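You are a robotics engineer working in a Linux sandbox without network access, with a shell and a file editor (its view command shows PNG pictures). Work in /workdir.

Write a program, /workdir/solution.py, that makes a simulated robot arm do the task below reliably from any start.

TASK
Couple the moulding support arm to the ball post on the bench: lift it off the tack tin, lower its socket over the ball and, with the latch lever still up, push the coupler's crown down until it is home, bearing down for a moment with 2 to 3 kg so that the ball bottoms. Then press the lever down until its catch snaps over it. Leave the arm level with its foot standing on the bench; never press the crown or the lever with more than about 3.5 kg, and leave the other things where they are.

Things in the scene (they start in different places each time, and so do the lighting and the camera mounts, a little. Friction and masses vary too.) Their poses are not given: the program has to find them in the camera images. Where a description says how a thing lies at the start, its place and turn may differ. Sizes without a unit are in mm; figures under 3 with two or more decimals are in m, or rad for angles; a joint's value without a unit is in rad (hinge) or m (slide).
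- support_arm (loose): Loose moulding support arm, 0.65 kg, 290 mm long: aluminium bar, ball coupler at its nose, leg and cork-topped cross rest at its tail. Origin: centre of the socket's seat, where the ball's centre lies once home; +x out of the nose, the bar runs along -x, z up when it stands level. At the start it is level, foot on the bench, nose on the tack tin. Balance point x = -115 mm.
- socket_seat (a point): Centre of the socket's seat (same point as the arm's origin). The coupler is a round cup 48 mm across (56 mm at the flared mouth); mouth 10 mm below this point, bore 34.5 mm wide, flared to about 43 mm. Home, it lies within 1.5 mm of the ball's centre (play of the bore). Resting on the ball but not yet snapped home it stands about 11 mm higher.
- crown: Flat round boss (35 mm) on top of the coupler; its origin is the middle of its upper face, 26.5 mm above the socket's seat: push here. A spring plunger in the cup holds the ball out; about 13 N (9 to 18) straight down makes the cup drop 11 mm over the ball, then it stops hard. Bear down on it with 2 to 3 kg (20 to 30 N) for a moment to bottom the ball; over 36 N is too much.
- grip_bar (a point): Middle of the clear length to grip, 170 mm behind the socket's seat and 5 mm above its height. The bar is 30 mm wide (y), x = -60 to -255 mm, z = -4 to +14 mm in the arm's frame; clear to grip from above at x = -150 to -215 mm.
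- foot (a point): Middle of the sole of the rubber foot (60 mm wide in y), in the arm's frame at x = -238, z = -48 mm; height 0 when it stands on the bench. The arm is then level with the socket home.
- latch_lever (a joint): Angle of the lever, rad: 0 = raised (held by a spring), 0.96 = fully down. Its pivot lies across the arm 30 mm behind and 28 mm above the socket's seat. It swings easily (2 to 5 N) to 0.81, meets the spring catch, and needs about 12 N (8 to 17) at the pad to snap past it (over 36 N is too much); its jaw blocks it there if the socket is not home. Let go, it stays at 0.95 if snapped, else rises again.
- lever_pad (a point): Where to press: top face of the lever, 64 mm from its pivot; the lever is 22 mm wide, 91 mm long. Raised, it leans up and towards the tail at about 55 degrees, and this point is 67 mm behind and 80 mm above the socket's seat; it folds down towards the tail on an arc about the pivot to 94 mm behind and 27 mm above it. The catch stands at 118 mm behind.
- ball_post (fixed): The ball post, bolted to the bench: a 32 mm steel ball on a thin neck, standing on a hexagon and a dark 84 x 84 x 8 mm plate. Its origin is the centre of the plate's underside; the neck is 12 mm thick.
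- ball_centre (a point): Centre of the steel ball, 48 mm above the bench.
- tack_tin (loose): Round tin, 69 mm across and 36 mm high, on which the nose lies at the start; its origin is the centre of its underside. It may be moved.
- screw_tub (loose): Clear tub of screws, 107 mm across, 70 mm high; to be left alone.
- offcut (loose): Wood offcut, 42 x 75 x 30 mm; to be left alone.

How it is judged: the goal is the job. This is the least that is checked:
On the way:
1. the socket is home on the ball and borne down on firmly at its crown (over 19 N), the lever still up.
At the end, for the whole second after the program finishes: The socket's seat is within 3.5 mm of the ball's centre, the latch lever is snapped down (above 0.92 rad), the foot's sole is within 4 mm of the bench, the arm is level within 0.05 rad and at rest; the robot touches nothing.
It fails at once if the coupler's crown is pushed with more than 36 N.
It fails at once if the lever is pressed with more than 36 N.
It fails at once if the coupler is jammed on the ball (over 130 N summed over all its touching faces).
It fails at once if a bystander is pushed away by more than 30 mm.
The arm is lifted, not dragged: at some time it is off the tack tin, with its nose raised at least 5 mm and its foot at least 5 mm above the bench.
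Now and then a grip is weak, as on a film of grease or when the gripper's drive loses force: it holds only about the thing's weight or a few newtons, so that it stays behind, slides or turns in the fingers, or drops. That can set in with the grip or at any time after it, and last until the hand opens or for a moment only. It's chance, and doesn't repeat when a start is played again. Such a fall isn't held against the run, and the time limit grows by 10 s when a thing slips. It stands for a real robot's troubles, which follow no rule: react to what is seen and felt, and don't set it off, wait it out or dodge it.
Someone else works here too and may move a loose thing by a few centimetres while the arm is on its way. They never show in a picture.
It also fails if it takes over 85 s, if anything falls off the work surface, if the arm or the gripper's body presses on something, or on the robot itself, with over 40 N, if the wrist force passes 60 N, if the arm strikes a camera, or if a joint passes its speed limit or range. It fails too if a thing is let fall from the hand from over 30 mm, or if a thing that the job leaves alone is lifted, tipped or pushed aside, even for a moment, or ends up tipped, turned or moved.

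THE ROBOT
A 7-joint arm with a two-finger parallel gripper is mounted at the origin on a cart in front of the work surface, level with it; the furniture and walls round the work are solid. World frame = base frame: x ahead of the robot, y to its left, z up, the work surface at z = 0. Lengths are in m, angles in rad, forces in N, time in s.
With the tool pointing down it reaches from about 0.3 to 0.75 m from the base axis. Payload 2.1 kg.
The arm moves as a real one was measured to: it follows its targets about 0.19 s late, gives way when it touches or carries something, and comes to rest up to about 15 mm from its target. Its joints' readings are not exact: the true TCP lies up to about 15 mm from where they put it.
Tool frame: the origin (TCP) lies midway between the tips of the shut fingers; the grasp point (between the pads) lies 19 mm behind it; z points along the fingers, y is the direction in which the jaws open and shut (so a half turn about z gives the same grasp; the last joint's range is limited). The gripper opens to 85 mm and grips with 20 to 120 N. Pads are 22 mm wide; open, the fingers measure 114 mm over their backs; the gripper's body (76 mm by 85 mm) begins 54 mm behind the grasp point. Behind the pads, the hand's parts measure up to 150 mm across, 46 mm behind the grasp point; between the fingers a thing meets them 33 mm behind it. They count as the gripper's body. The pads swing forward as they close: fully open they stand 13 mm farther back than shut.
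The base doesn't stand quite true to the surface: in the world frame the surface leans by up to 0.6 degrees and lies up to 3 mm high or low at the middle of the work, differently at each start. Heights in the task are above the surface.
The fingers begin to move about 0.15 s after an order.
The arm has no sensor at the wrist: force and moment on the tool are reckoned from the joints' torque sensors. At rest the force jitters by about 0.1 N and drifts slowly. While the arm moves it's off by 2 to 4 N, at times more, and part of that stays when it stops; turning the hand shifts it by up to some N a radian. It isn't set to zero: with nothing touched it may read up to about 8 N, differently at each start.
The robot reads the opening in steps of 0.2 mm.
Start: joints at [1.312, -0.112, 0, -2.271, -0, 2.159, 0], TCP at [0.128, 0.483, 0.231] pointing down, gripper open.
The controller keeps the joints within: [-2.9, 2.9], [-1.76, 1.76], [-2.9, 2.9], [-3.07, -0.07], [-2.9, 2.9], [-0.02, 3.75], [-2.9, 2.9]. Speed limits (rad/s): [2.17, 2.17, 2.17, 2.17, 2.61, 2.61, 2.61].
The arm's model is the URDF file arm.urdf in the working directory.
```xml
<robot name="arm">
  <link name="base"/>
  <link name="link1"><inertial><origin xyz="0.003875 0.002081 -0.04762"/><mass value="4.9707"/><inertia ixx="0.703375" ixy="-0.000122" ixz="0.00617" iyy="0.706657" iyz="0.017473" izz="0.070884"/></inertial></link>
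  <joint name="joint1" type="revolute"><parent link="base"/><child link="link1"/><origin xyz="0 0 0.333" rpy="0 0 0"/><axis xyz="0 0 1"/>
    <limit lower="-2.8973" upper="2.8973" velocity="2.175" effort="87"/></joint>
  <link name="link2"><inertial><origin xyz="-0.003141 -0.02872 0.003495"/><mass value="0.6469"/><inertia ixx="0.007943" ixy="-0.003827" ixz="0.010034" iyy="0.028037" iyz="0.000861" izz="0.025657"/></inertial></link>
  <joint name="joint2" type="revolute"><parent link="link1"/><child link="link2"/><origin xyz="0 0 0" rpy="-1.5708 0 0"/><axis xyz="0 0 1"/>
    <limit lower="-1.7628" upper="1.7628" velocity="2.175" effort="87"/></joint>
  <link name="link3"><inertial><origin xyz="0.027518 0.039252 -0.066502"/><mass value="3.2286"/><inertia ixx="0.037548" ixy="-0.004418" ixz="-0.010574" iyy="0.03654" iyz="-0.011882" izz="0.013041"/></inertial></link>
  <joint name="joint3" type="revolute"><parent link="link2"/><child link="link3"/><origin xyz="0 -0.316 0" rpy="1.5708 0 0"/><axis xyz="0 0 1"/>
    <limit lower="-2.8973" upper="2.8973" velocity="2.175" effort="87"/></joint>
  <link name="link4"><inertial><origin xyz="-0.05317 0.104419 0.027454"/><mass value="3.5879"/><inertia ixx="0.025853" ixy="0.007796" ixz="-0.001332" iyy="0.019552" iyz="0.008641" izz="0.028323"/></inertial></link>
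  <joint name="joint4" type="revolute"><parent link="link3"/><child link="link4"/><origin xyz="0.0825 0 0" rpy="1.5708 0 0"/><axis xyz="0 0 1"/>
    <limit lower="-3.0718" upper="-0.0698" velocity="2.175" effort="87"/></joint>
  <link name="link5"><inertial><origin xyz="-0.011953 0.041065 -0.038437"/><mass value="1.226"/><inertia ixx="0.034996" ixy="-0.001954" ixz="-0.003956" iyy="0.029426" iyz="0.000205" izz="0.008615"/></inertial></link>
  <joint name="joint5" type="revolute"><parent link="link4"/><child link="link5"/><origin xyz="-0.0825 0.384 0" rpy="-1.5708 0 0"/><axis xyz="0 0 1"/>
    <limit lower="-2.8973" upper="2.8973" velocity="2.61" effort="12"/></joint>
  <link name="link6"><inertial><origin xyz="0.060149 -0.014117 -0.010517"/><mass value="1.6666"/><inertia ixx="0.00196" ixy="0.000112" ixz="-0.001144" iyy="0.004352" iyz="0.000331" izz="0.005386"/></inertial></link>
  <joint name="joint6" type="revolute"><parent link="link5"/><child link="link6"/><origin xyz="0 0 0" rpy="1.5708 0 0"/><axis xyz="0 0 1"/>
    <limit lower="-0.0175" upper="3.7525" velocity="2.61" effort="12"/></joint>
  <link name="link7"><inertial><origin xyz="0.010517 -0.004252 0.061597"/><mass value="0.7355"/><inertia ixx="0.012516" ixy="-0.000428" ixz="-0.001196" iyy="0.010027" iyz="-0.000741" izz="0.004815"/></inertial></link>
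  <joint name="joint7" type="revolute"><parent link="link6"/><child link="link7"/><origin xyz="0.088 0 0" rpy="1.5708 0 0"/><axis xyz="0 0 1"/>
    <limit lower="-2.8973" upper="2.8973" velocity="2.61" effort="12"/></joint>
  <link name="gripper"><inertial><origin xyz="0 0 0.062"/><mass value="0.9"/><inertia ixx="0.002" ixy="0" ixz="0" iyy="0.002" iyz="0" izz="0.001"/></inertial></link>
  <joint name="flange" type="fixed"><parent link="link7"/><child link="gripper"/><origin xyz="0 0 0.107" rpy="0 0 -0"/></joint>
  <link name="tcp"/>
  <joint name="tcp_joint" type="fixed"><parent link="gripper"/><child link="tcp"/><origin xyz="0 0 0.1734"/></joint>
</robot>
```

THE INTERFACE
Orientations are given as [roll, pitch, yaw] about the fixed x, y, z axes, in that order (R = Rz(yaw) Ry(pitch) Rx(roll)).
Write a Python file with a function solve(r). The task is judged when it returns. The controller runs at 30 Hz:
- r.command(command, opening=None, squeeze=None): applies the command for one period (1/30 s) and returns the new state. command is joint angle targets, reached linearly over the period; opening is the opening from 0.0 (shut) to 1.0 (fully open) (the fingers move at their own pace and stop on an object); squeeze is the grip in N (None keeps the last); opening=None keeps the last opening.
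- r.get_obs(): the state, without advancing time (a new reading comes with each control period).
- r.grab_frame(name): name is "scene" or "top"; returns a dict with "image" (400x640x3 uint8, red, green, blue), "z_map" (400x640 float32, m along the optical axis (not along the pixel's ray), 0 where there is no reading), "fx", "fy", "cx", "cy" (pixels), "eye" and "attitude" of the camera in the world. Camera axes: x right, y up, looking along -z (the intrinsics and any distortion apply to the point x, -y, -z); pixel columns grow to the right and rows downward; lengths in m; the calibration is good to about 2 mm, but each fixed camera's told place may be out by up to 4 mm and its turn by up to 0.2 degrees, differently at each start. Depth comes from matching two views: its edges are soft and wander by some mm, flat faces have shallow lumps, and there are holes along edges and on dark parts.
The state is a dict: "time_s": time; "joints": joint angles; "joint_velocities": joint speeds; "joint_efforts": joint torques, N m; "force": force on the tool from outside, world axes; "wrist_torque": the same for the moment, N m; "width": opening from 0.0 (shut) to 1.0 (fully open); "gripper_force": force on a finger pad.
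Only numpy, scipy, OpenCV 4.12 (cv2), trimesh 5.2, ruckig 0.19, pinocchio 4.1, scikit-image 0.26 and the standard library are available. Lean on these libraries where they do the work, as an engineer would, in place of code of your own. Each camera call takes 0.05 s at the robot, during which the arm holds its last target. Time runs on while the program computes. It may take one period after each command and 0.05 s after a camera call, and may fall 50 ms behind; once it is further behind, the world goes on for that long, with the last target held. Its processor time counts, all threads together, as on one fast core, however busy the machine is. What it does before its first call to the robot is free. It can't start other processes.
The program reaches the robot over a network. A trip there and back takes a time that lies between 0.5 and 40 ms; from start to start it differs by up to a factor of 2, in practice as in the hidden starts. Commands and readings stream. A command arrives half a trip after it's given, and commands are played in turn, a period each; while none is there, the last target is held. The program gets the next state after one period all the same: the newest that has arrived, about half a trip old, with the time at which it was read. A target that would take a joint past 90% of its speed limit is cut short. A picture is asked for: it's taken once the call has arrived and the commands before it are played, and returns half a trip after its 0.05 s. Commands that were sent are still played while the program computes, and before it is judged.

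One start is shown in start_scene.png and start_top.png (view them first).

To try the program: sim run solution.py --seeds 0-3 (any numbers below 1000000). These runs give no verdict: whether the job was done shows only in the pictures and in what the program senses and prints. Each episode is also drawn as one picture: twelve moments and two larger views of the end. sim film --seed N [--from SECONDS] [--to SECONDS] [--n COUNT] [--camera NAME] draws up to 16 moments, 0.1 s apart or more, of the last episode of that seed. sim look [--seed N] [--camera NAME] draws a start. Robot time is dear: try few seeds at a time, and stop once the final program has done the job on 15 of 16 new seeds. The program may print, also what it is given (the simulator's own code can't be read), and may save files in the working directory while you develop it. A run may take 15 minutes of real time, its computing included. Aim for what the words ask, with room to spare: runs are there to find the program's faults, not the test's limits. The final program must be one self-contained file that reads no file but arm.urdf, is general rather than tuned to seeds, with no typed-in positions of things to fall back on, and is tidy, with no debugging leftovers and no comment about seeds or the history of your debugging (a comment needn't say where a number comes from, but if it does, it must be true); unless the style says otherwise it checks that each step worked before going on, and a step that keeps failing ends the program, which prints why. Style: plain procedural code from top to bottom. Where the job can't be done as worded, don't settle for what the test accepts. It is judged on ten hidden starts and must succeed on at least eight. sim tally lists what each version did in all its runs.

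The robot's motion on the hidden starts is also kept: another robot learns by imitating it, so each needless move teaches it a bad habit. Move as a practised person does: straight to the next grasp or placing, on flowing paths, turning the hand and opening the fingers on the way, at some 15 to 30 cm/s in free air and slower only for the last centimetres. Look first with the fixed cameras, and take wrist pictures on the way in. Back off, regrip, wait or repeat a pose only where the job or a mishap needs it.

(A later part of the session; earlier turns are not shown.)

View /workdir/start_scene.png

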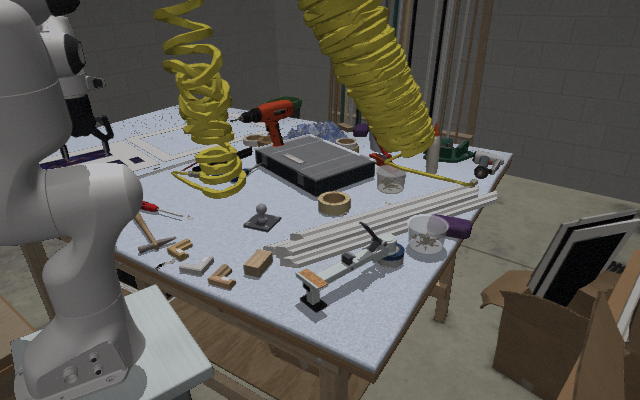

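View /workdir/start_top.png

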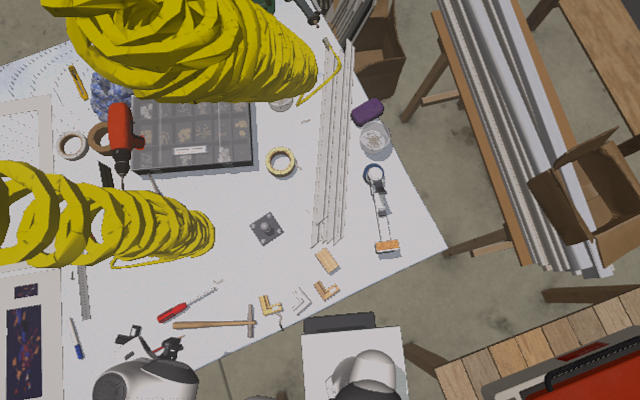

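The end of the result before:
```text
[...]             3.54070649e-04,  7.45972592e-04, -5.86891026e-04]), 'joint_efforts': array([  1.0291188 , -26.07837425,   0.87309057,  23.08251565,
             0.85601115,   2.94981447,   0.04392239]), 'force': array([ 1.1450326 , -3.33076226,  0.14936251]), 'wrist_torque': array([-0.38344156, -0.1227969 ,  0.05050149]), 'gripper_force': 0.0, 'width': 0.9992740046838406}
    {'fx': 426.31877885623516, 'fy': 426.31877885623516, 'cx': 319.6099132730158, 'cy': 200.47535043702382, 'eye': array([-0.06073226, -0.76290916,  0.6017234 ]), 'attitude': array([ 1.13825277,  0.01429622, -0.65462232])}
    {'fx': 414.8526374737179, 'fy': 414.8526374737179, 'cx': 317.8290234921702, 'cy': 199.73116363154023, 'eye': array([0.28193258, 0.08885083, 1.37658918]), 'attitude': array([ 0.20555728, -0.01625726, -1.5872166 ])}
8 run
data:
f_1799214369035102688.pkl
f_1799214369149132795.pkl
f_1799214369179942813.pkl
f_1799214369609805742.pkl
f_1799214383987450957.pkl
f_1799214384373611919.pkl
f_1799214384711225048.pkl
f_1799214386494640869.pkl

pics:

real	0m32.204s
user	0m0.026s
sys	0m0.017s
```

```bash
cd /workdir; cat > common.py <<'E'
import numpy as np, pickle, glob, cv2
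from scipy.spatial.transform import Rotation as Rot
EY={0:-0.04438993,1:-0.02406332,2:-0.04960872,3:-0.04577664,4:-0.02914484,5:-0.03843598,6:-0.0226697,7:-0.06073226}
def load():
    D={}
    for f in glob.glob('data/f_*.pkl'):
        o,fr=pickle.load(open(f,'rb'))
        for k,v in EY.items():
            if abs(fr['scene'][0]['eye'][0]-v)<1e-6: D[k]=fr
    return dict(sorted(D.items()))
def cloud(f):
    z=f['z_map'];v,u=np.indices(z.shape)
    p=np.stack([(u-f['cx'])/f['fx']*z,-(v-f['cy'])/f['fy']*z,-z],-1)
    return p@Rot.from_euler('xyz',f['attitude']).as_matrix().T+f['eye']
E
cat > v1.py <<'E'
from common import *
D=load()
cv2.imwrite('pics/top.png',np.vstack([np.hstack([cv2.resize(D[k]['top'][0]['image'][90:330,180:460,::-1],None,fx=1.7,fy=1.7,interpolation=cv2.INTER_CUBIC) for k in r]) for r in([0,1,2,3],[4,5,6,7])]))
f=D[0]
out=[]
for n,(a,b,c,d) in (('top',(130,290,220,430)),('scene',(170,330,240,450))):
    P=cloud(f[n][0]);h=P[...,2]
    im=cv2.applyColorMap(np.clip((h+.01)/.1*255,0,255).astype('u1'),cv2.COLORMAP_TURBO);im[f[n][0]['z_map']==0]=0
    out.append(np.hstack([cv2.resize(x[a:b,c:d],None,fx=4,fy=4,interpolation=cv2.INTER_NEAREST) for x in (f[n][0]['image'][...,::-1],im)]))
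    print(n,np.std((f[n][0]['z_map']-f[n][1]['z_map'])[(f[n][0]['z_map']>0)&(f[n][1]['z_map']>0)&(abs(h)<.005)]))
cv2.imwrite('pics/z.png',np.vstack(out))
E
python v1.py
```

View /workdir/pics/top.png

View /workdir/pics/z.png

```text
top 0.0043499656
scene 0.0050846725
```

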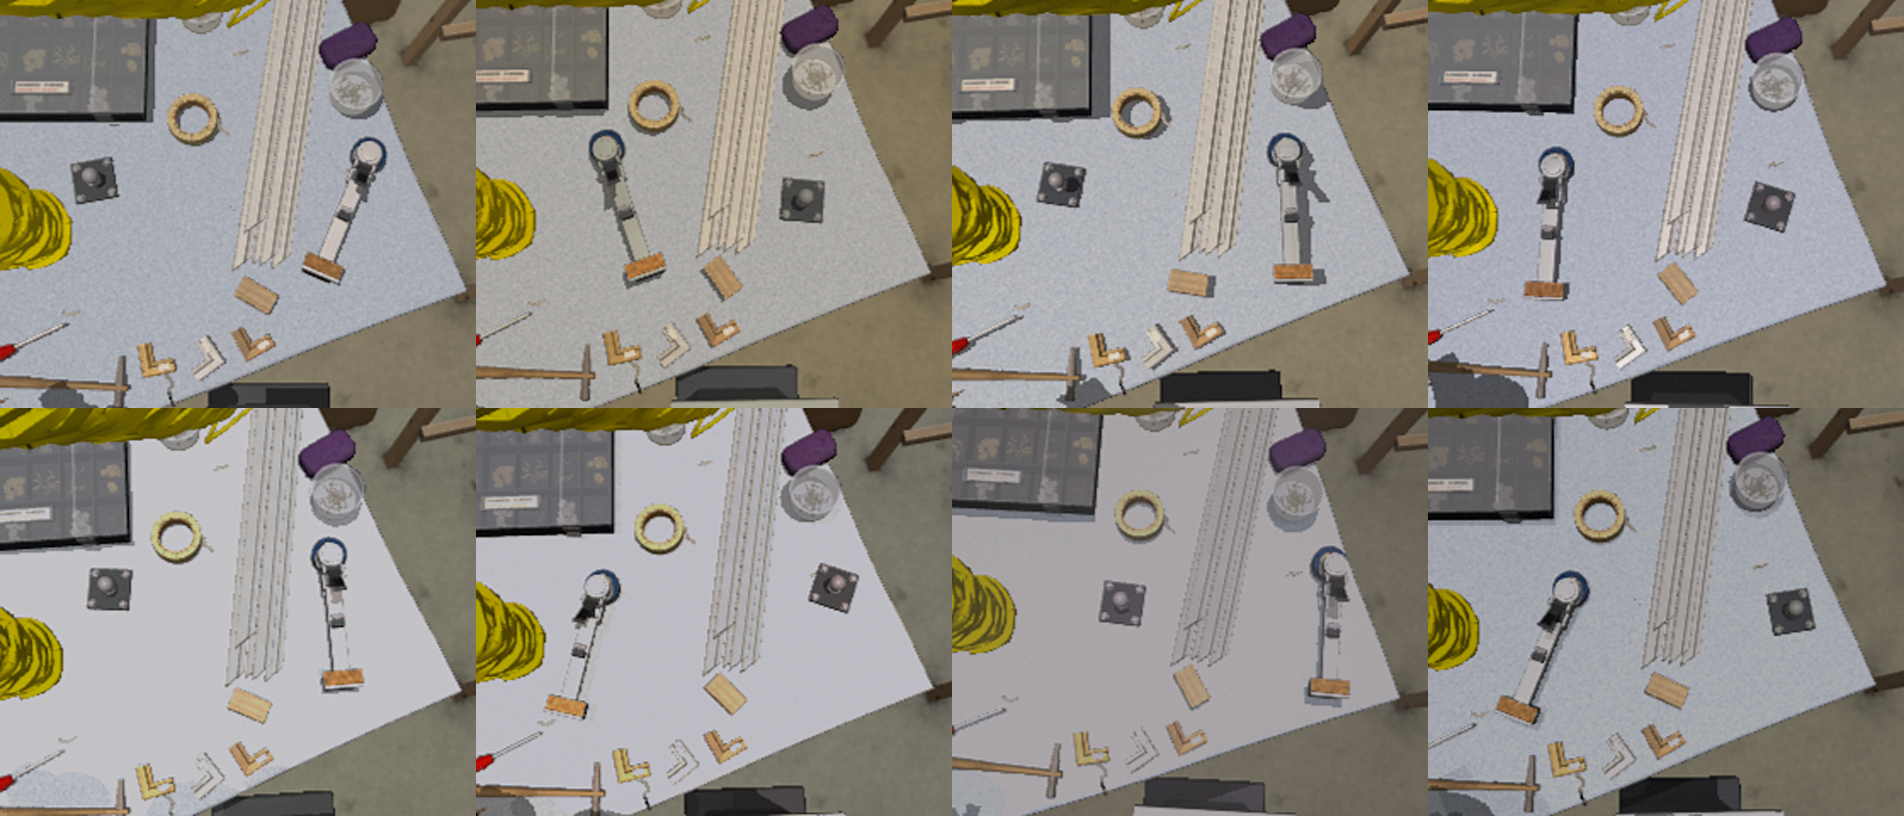

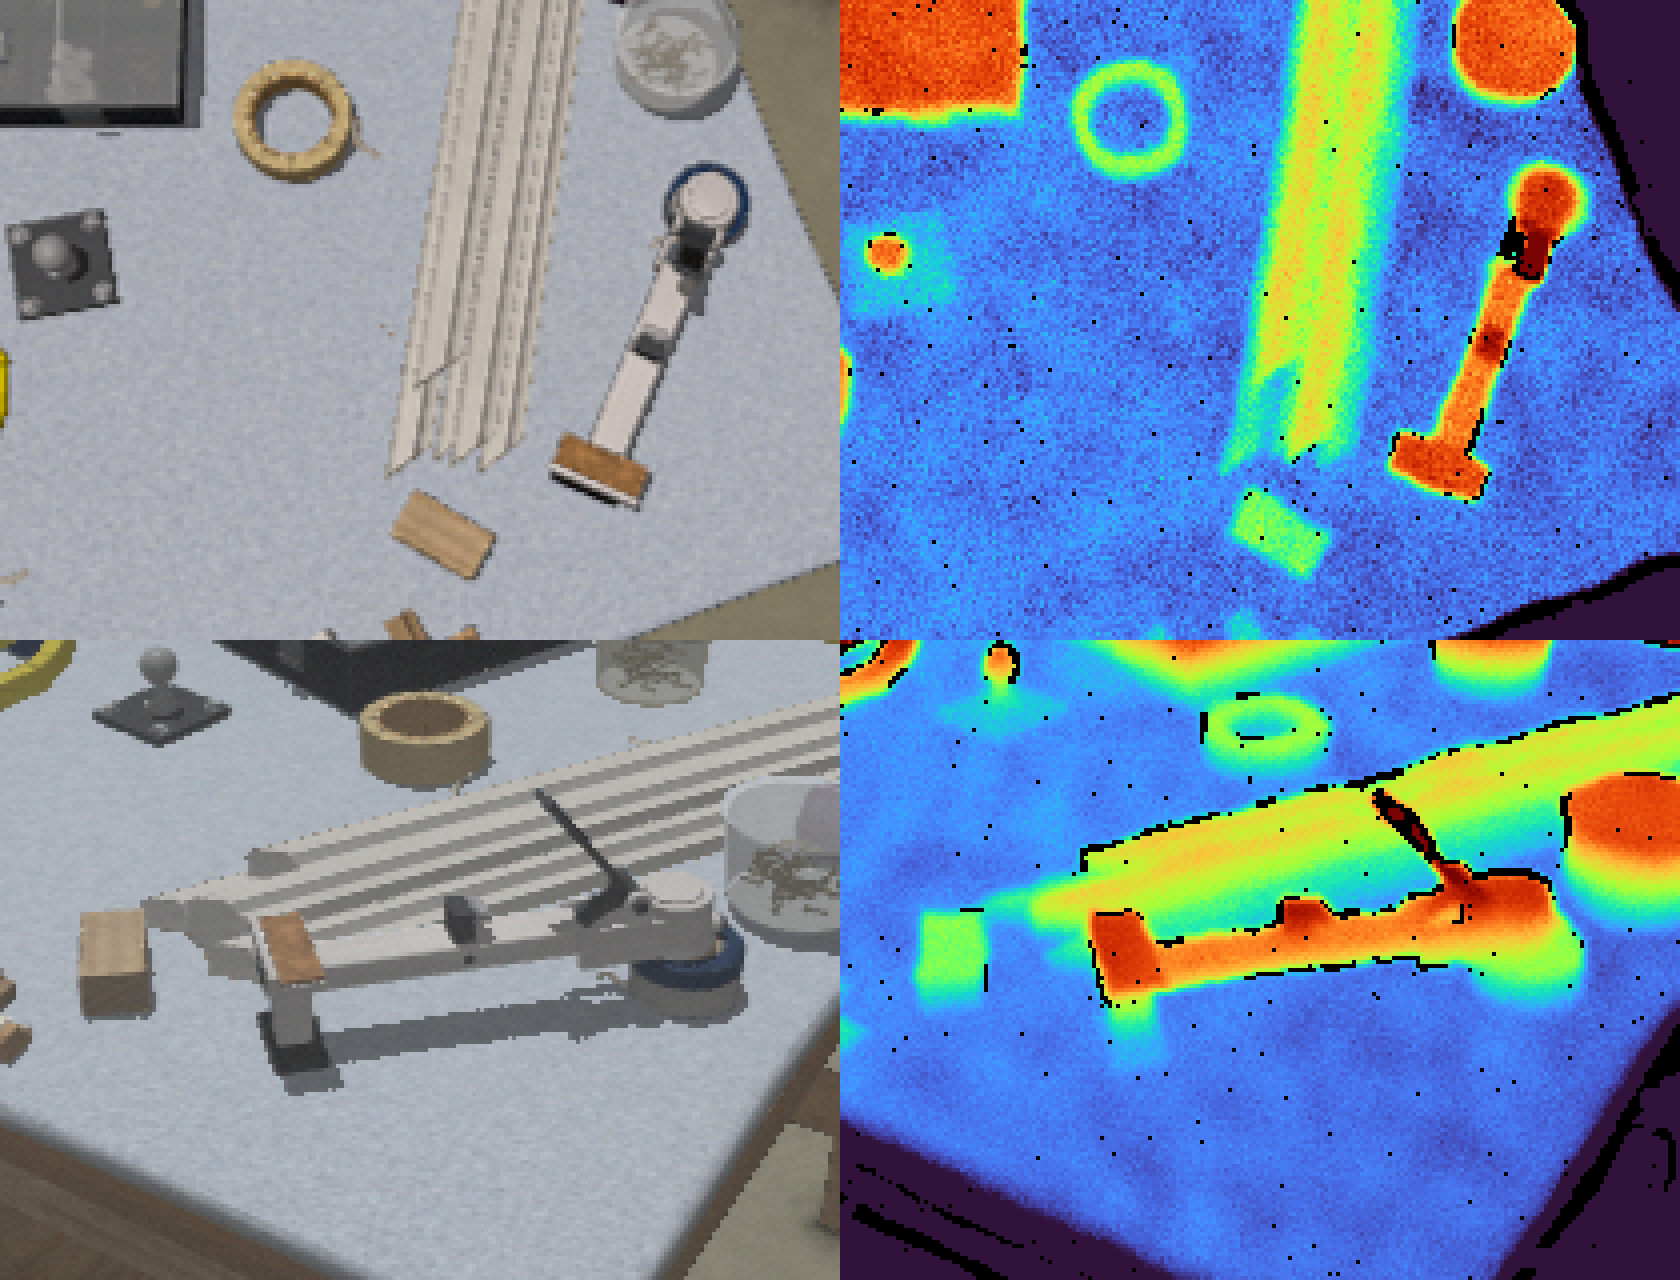

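```bash
cd /workdir; cat > v2.py <<'E'
from common import *
import matplotlib
E
python v2.py; cat > v2.py <<'E'
from common import *
D=load()
cv2.imwrite('pics/sc.png',np.vstack([np.hstack([cv2.resize(D[k]['scene'][0]['image'][160:330,190:470,::-1],None,fx=3,fy=3,interpolation=cv2.INTER_CUBIC) for k in r]) for r in([1,2],[3,5],[6,7])]))
def hm(fr,res=.002,hmax=.1):
    H=np.full((500,650),-1.)
    for n in fr:
      for f in fr[n]:
        P=cloud(f)[f['z_map']>0]
        i=((1.0-P[:,0])/res).astype(int);j=((.7-P[:,1])/res).astype(int)
        m=(i>=0)&(i<500)&(j>=0)&(j<650)&(P[:,2]<hmax*1.5)
        np.maximum.at(H,(i[m],j[m]),P[m,2])
    H=cv2.dilate(H,np.ones((2,2)))
    im=cv2.applyColorMap(np.clip((H/hmax+.1)*230,0,255).astype('u1'),cv2.COLORMAP_TURBO)
    for a in range(0,650,50): im[:,a]=90; cv2.putText(im,'%.1f'%(.7-a*res),(a,12),0,.4,(255,255,255))
    for a in range(0,500,50): im[a]=90; cv2.putText(im,'%.1f'%(1-a*res),(0,a),0,.4,(255,255,255))
    return im
cv2.imwrite('pics/hm.png',np.vstack([np.hstack([hm(D[0]),hm(D[1]),hm(D[5])]),np.hstack([hm(D[6]),hm(D[7]),hm(D[0],hmax=.8)])]))
E
python v2.py; sim look --seed 0 --camera foo
```

View /workdir/pics/sc.png

View /workdir/pics/hm.png

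```text
Traceback (most recent call last):
  File "/workdir/v2.py", line 2, in <module>
    import matplotlib
ModuleNotFoundError: No module named 'matplotlib'
refused: cameras: scene, top
```

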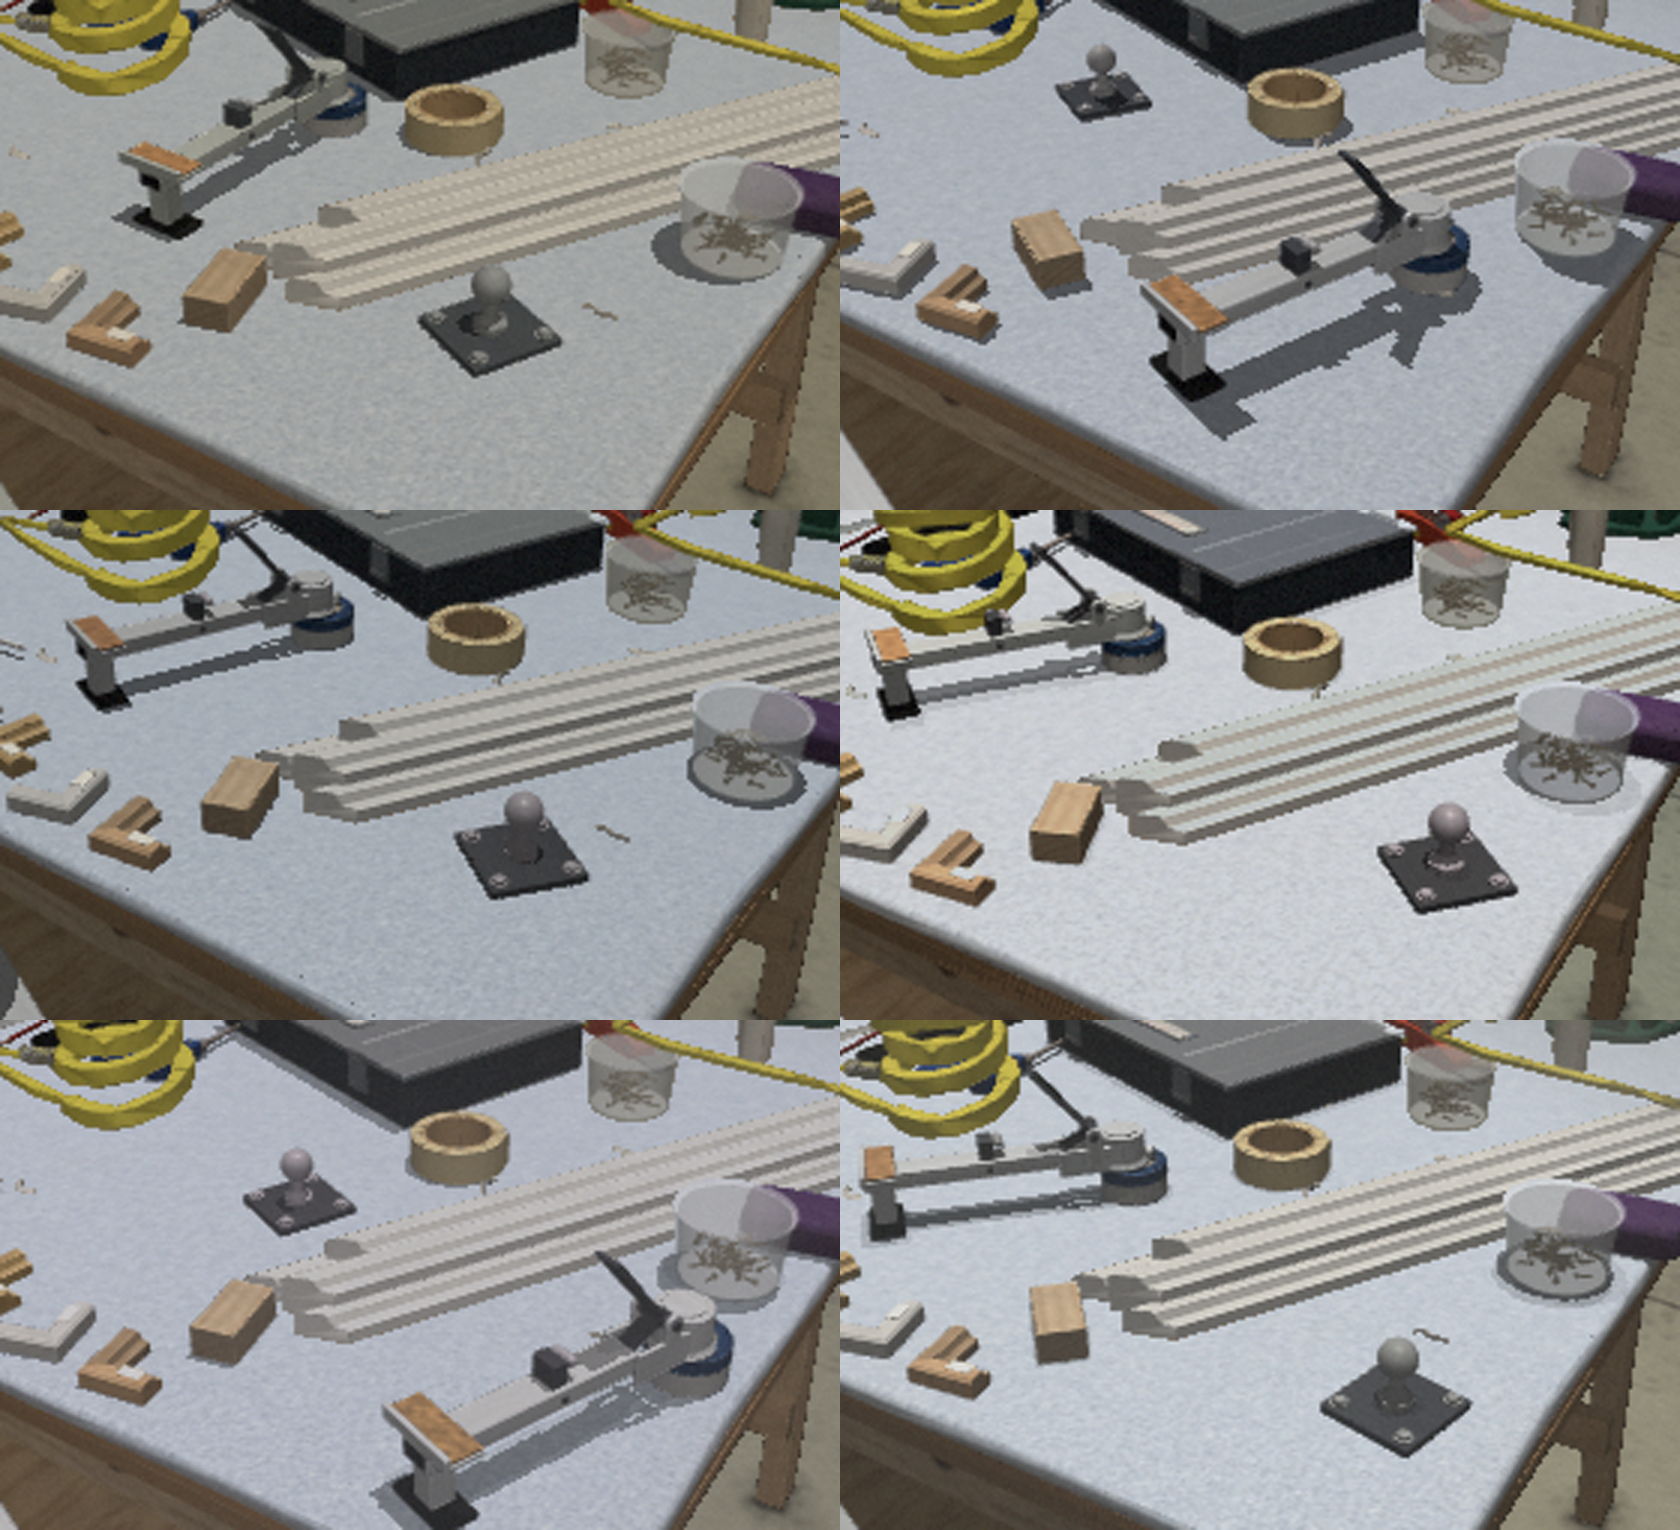

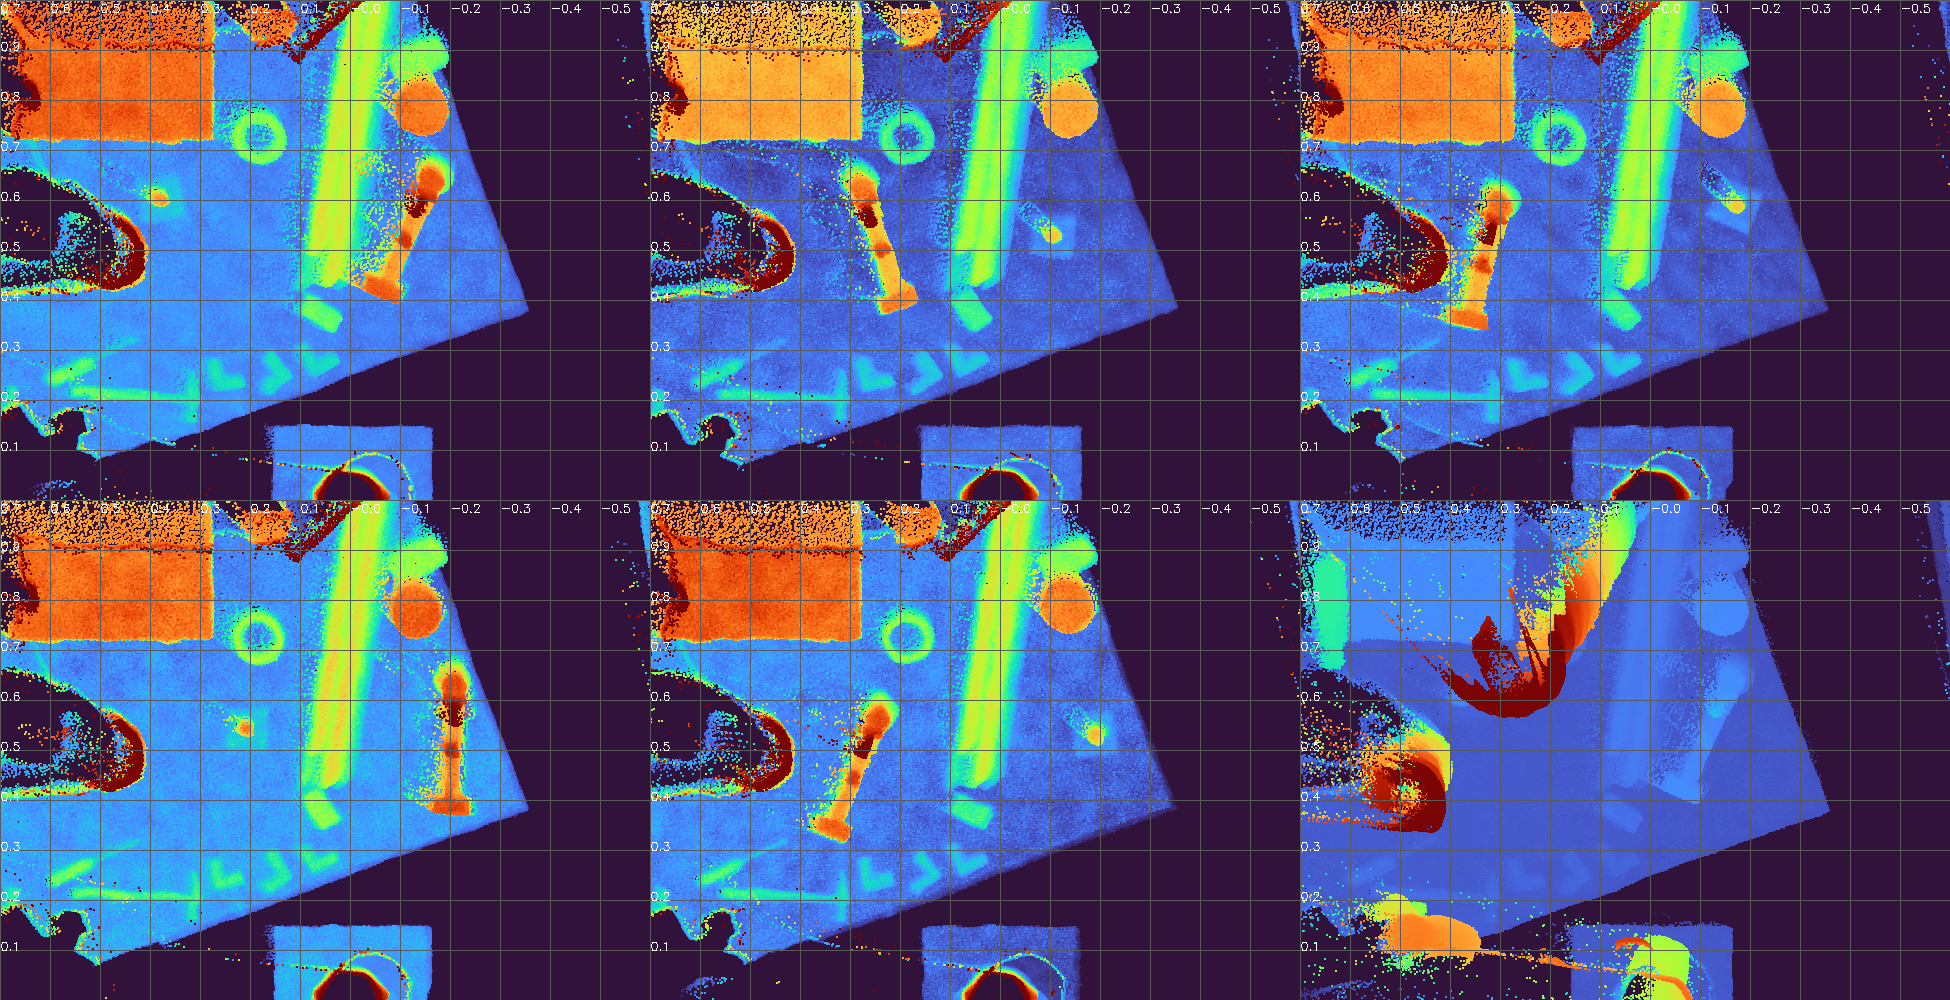

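```bash
cd /workdir; cat > v3.py <<'E'
from common import *
D=load()
out=[]
for n in('top','scene'):
    row=[]
    for k,i in((0,0),(0,1),(1,0)):
        P=cloud(D[k][n][i]);h=P[...,2]
        m=(abs(h)<.012)&(D[k][n][i]['z_map']>0)&(P[...,0]>.25)&(P[...,0]<.75)&(abs(P[...,1])<.45)
        A=np.c_[P[m][:,:2],np.ones(m.sum())];c=np.linalg.lstsq(A,h[m],rcond=None)[0]
        r=h-P[...,0]*c[0]-P[...,1]*c[1]-c[2]
        print(n,k,c, r[m].std())
        r=cv2.GaussianBlur(np.clip(r,-.02,.02),(0,0),1.5)
        row.append(cv2.applyColorMap(np.clip(128+r/.005*128,0,255).astype('u1'),cv2.COLORMAP_TURBO))
    out.append(np.hstack(row))
# hoses in height slabs
row=[]
for lo,hi in((.1,.25),(.25,.45),(.45,.65),(.65,.9)):
    im=np.zeros((400,480,3),'u1')
    for k in D:
      for n,col in(('top',(0,255,0)),('scene',(0,0,255))):
        f=D[k][n][0];P=cloud(f);hs=cv2.cvtColor(f['image'],cv2.COLOR_RGB2HSV)
        P=P[(f['z_map']>0)&(P[...,2]>lo)&(P[...,2]<hi)&(hs[...,1]>120)]
        i=((1-P[:,0])/.0025).astype(int);j=((.8-P[:,1])/.0025).astype(int);m=(i>=0)&(i<400)&(j>=0)&(j<480)
        im[i[m],j[m]]=col
    for a in range(0,480,40): im[:,a]=90; cv2.putText(im,'%.1f'%(.8-a*.0025),(a,12),0,.4,(255,255,255))
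    for a in range(0,400,40): im[a]=90; cv2.putText(im,'%.1f'%(1-a*.0025),(0,a),0,.4,(255,255,255))
    row.append(im)
out.append(np.hstack(row))
cv2.imwrite('pics/z.png',np.vstack(out))
E
python v3.py
```

View /workdir/pics/z.png

```text
top 0 [-0.00102389  0.00478883  0.00472297] 0.003358849731672673
top 0 [-0.00093625  0.00595745  0.00442876] 0.003313422059943568
top 1 [-0.00898818  0.00163885  0.00329818] 0.003915283406148493
scene 0 [0.00145015 0.01102009 0.00425336] 0.0027888984236559052
scene 0 [0.00139604 0.01106927 0.00425949] 0.0027768572427996803
scene 1 [-0.00239124  0.00540837  0.00097983] 0.0033692383049249127
```

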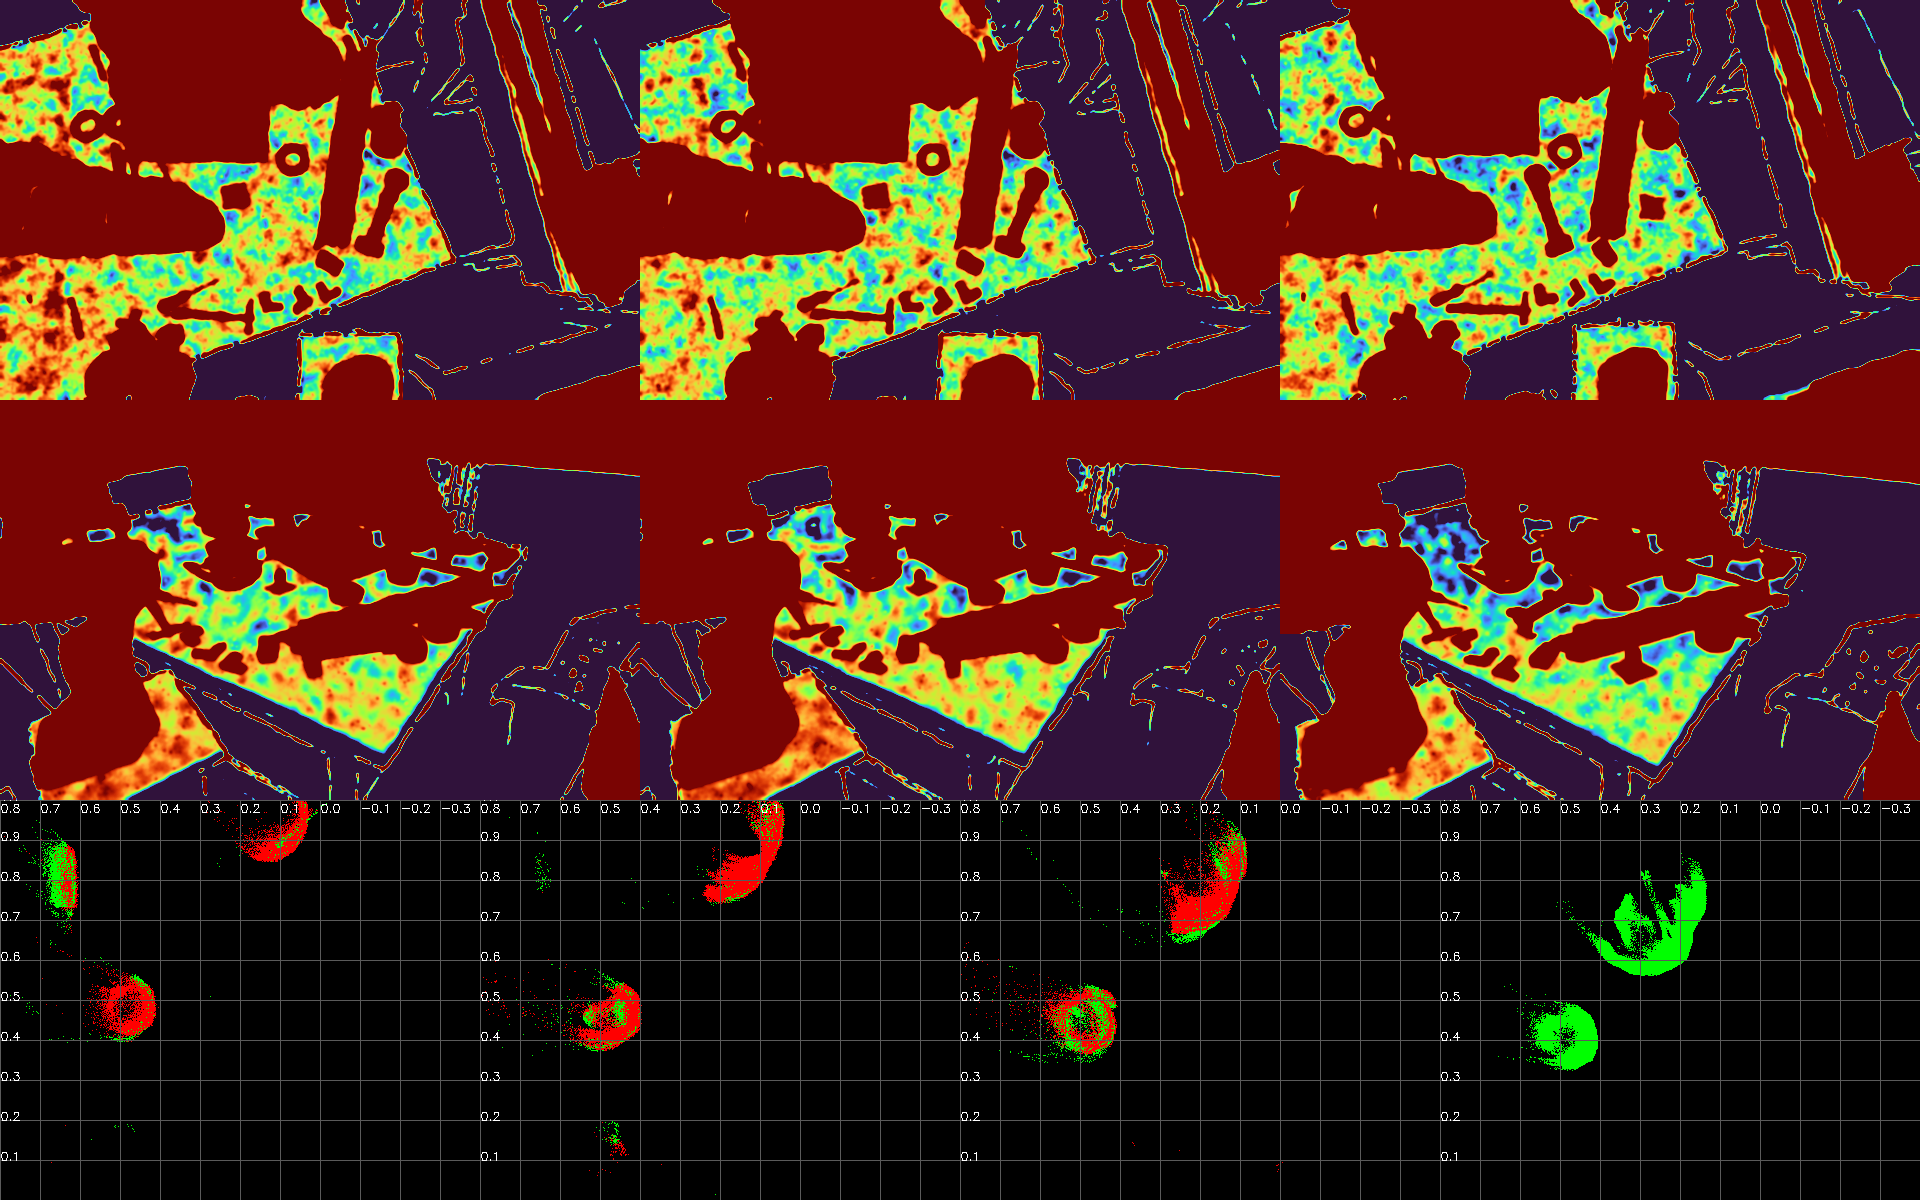

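```bash
cd /workdir; cat > v4.py <<'E'
from common import *
D=load()
def level(f):
    P=cloud(f);h=P[...,2];ok=f['z_map']>0
    w=ok&(P[...,0]>.25)&(P[...,0]<.75)&(abs(P[...,1])<.42)
    c=np.zeros(3)
    for t in(.012,.006,.005):
        r=h-P[...,0]*c[0]-P[...,1]*c[1]-c[2];m=w&(abs(r)<t)
        c=np.linalg.lstsq(np.c_[P[m][:,:2],np.ones(m.sum())],h[m],rcond=None)[0]
    P[...,2]=h-P[...,0]*c[0]-P[...,1]*c[1]-c[2]
    return P,ok
allp=[]
for k in D:
    f=D[k]['top'][0];P,ok=level(f)
    m=ok&(P[...,2]>.05)&(P[...,2]<.14)&(P[...,0]>.28)&(P[...,0]<.7)&(abs(P[...,1]-.05)<.36)
    n,l,st,_=cv2.connectedComponentsWithStats(m.astype('u1'))
    Q=P[l==1+np.argmax(st[1:,4])]
    c=Q[:,:2].mean(0);u=np.linalg.svd(Q[:,:2]-c,full_matrices=False)[2][0];u*=np.sign(u[0])
    s=(Q[:,:2]-c)@u; cr=Q[(s>s.max()-.048)&(Q[:,2]>.064)][:,:2].mean(0); tl=Q[(s<s.min()+.03)&(Q[:,2]>.064)][:,:2].mean(0)
    u=cr-tl;print(k,cr,np.linalg.norm(u),np.arctan2(u[1],u[0]));u/=np.linalg.norm(u)
    R=np.array([[u[0],-u[1],0],[u[1],u[0],0],[0,0,1]])
    for n in D[k]:
      for f in D[k][n]:
        P,ok=level(f);L=(P[ok]-np.r_[cr,.048])@R;C=f['image'][ok][:,::-1]
        m=(L[:,0]>-.29)&(L[:,0]<.06)&(abs(L[:,1])<.06)&(L[:,2]>-.042)&(L[:,2]<.12)
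        allp.append((n,k,L[m],C[m]))
rows=[]
for n in('top','scene'):
    L=np.vstack([a[2] for a in allp if a[0]==n]);C=np.vstack([a[3] for a in allp if a[0]==n])
    ims=[]
    for ax,top,hh,sel in((2,.12,.17,abs(L[:,1])<.03),(1,.06,.12,L[:,2]>-.005)):
        im=np.full((int(hh*2700),950,3),(60,0,0),'u1')
        for x in np.arange(-.28,.06,.02): cv2.line(im,(int((x+.29)*2700),0),(int((x+.29)*2700),999),(0,90,0));cv2.putText(im,'%d'%round(x*1e3),(int((x+.29)*2700),12),0,.4,(255,255,255))
        for y in np.arange(-.06,.12,.02): cv2.line(im,(0,int((top-y)*2700)),(999,int((top-y)*2700)),(0,90,0));cv2.putText(im,'%d'%round(y*1e3),(0,int((top-y)*2700)),0,.4,(255,255,255))
        o=np.argsort(L[sel,2]);l=L[sel][o]
        im[np.clip(((top-l[:,ax])*2700).astype(int),0,im.shape[0]-1),((l[:,0]+.29)*2700).astype(int)]=np.clip(C[sel][o]*1.+50,0,255)
        ims.append(im)
    rows.append(np.vstack(ims))
cv2.imwrite('pics/z.png',np.hstack(rows))
E
python v4.py
```

View /workdir/pics/z.png

```text
0 [ 0.6457671  -0.15901476] 0.2408547002406944 -0.4120630092833242
1 [0.6253399  0.28257119] 0.23939543090610954 0.3285553642463016
2 [ 0.62863726 -0.10924166] 0.24020058372807232 0.0010763530084120913
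3 [0.59377149 0.30336574] 0.23636664923194073 -0.020404134088282462
4 [ 0.65045403 -0.11192201] 0.2419033191034597 0.006468782065089223
5 [0.59615482 0.30521943] 0.24030414892168064 -0.2513450221239793
6 [ 0.63085313 -0.20551335] 0.24148150351919234 -0.026901123000720062
7 [0.5641863 0.2422937] 0.23832763647772032 -0.3835985652564386
```

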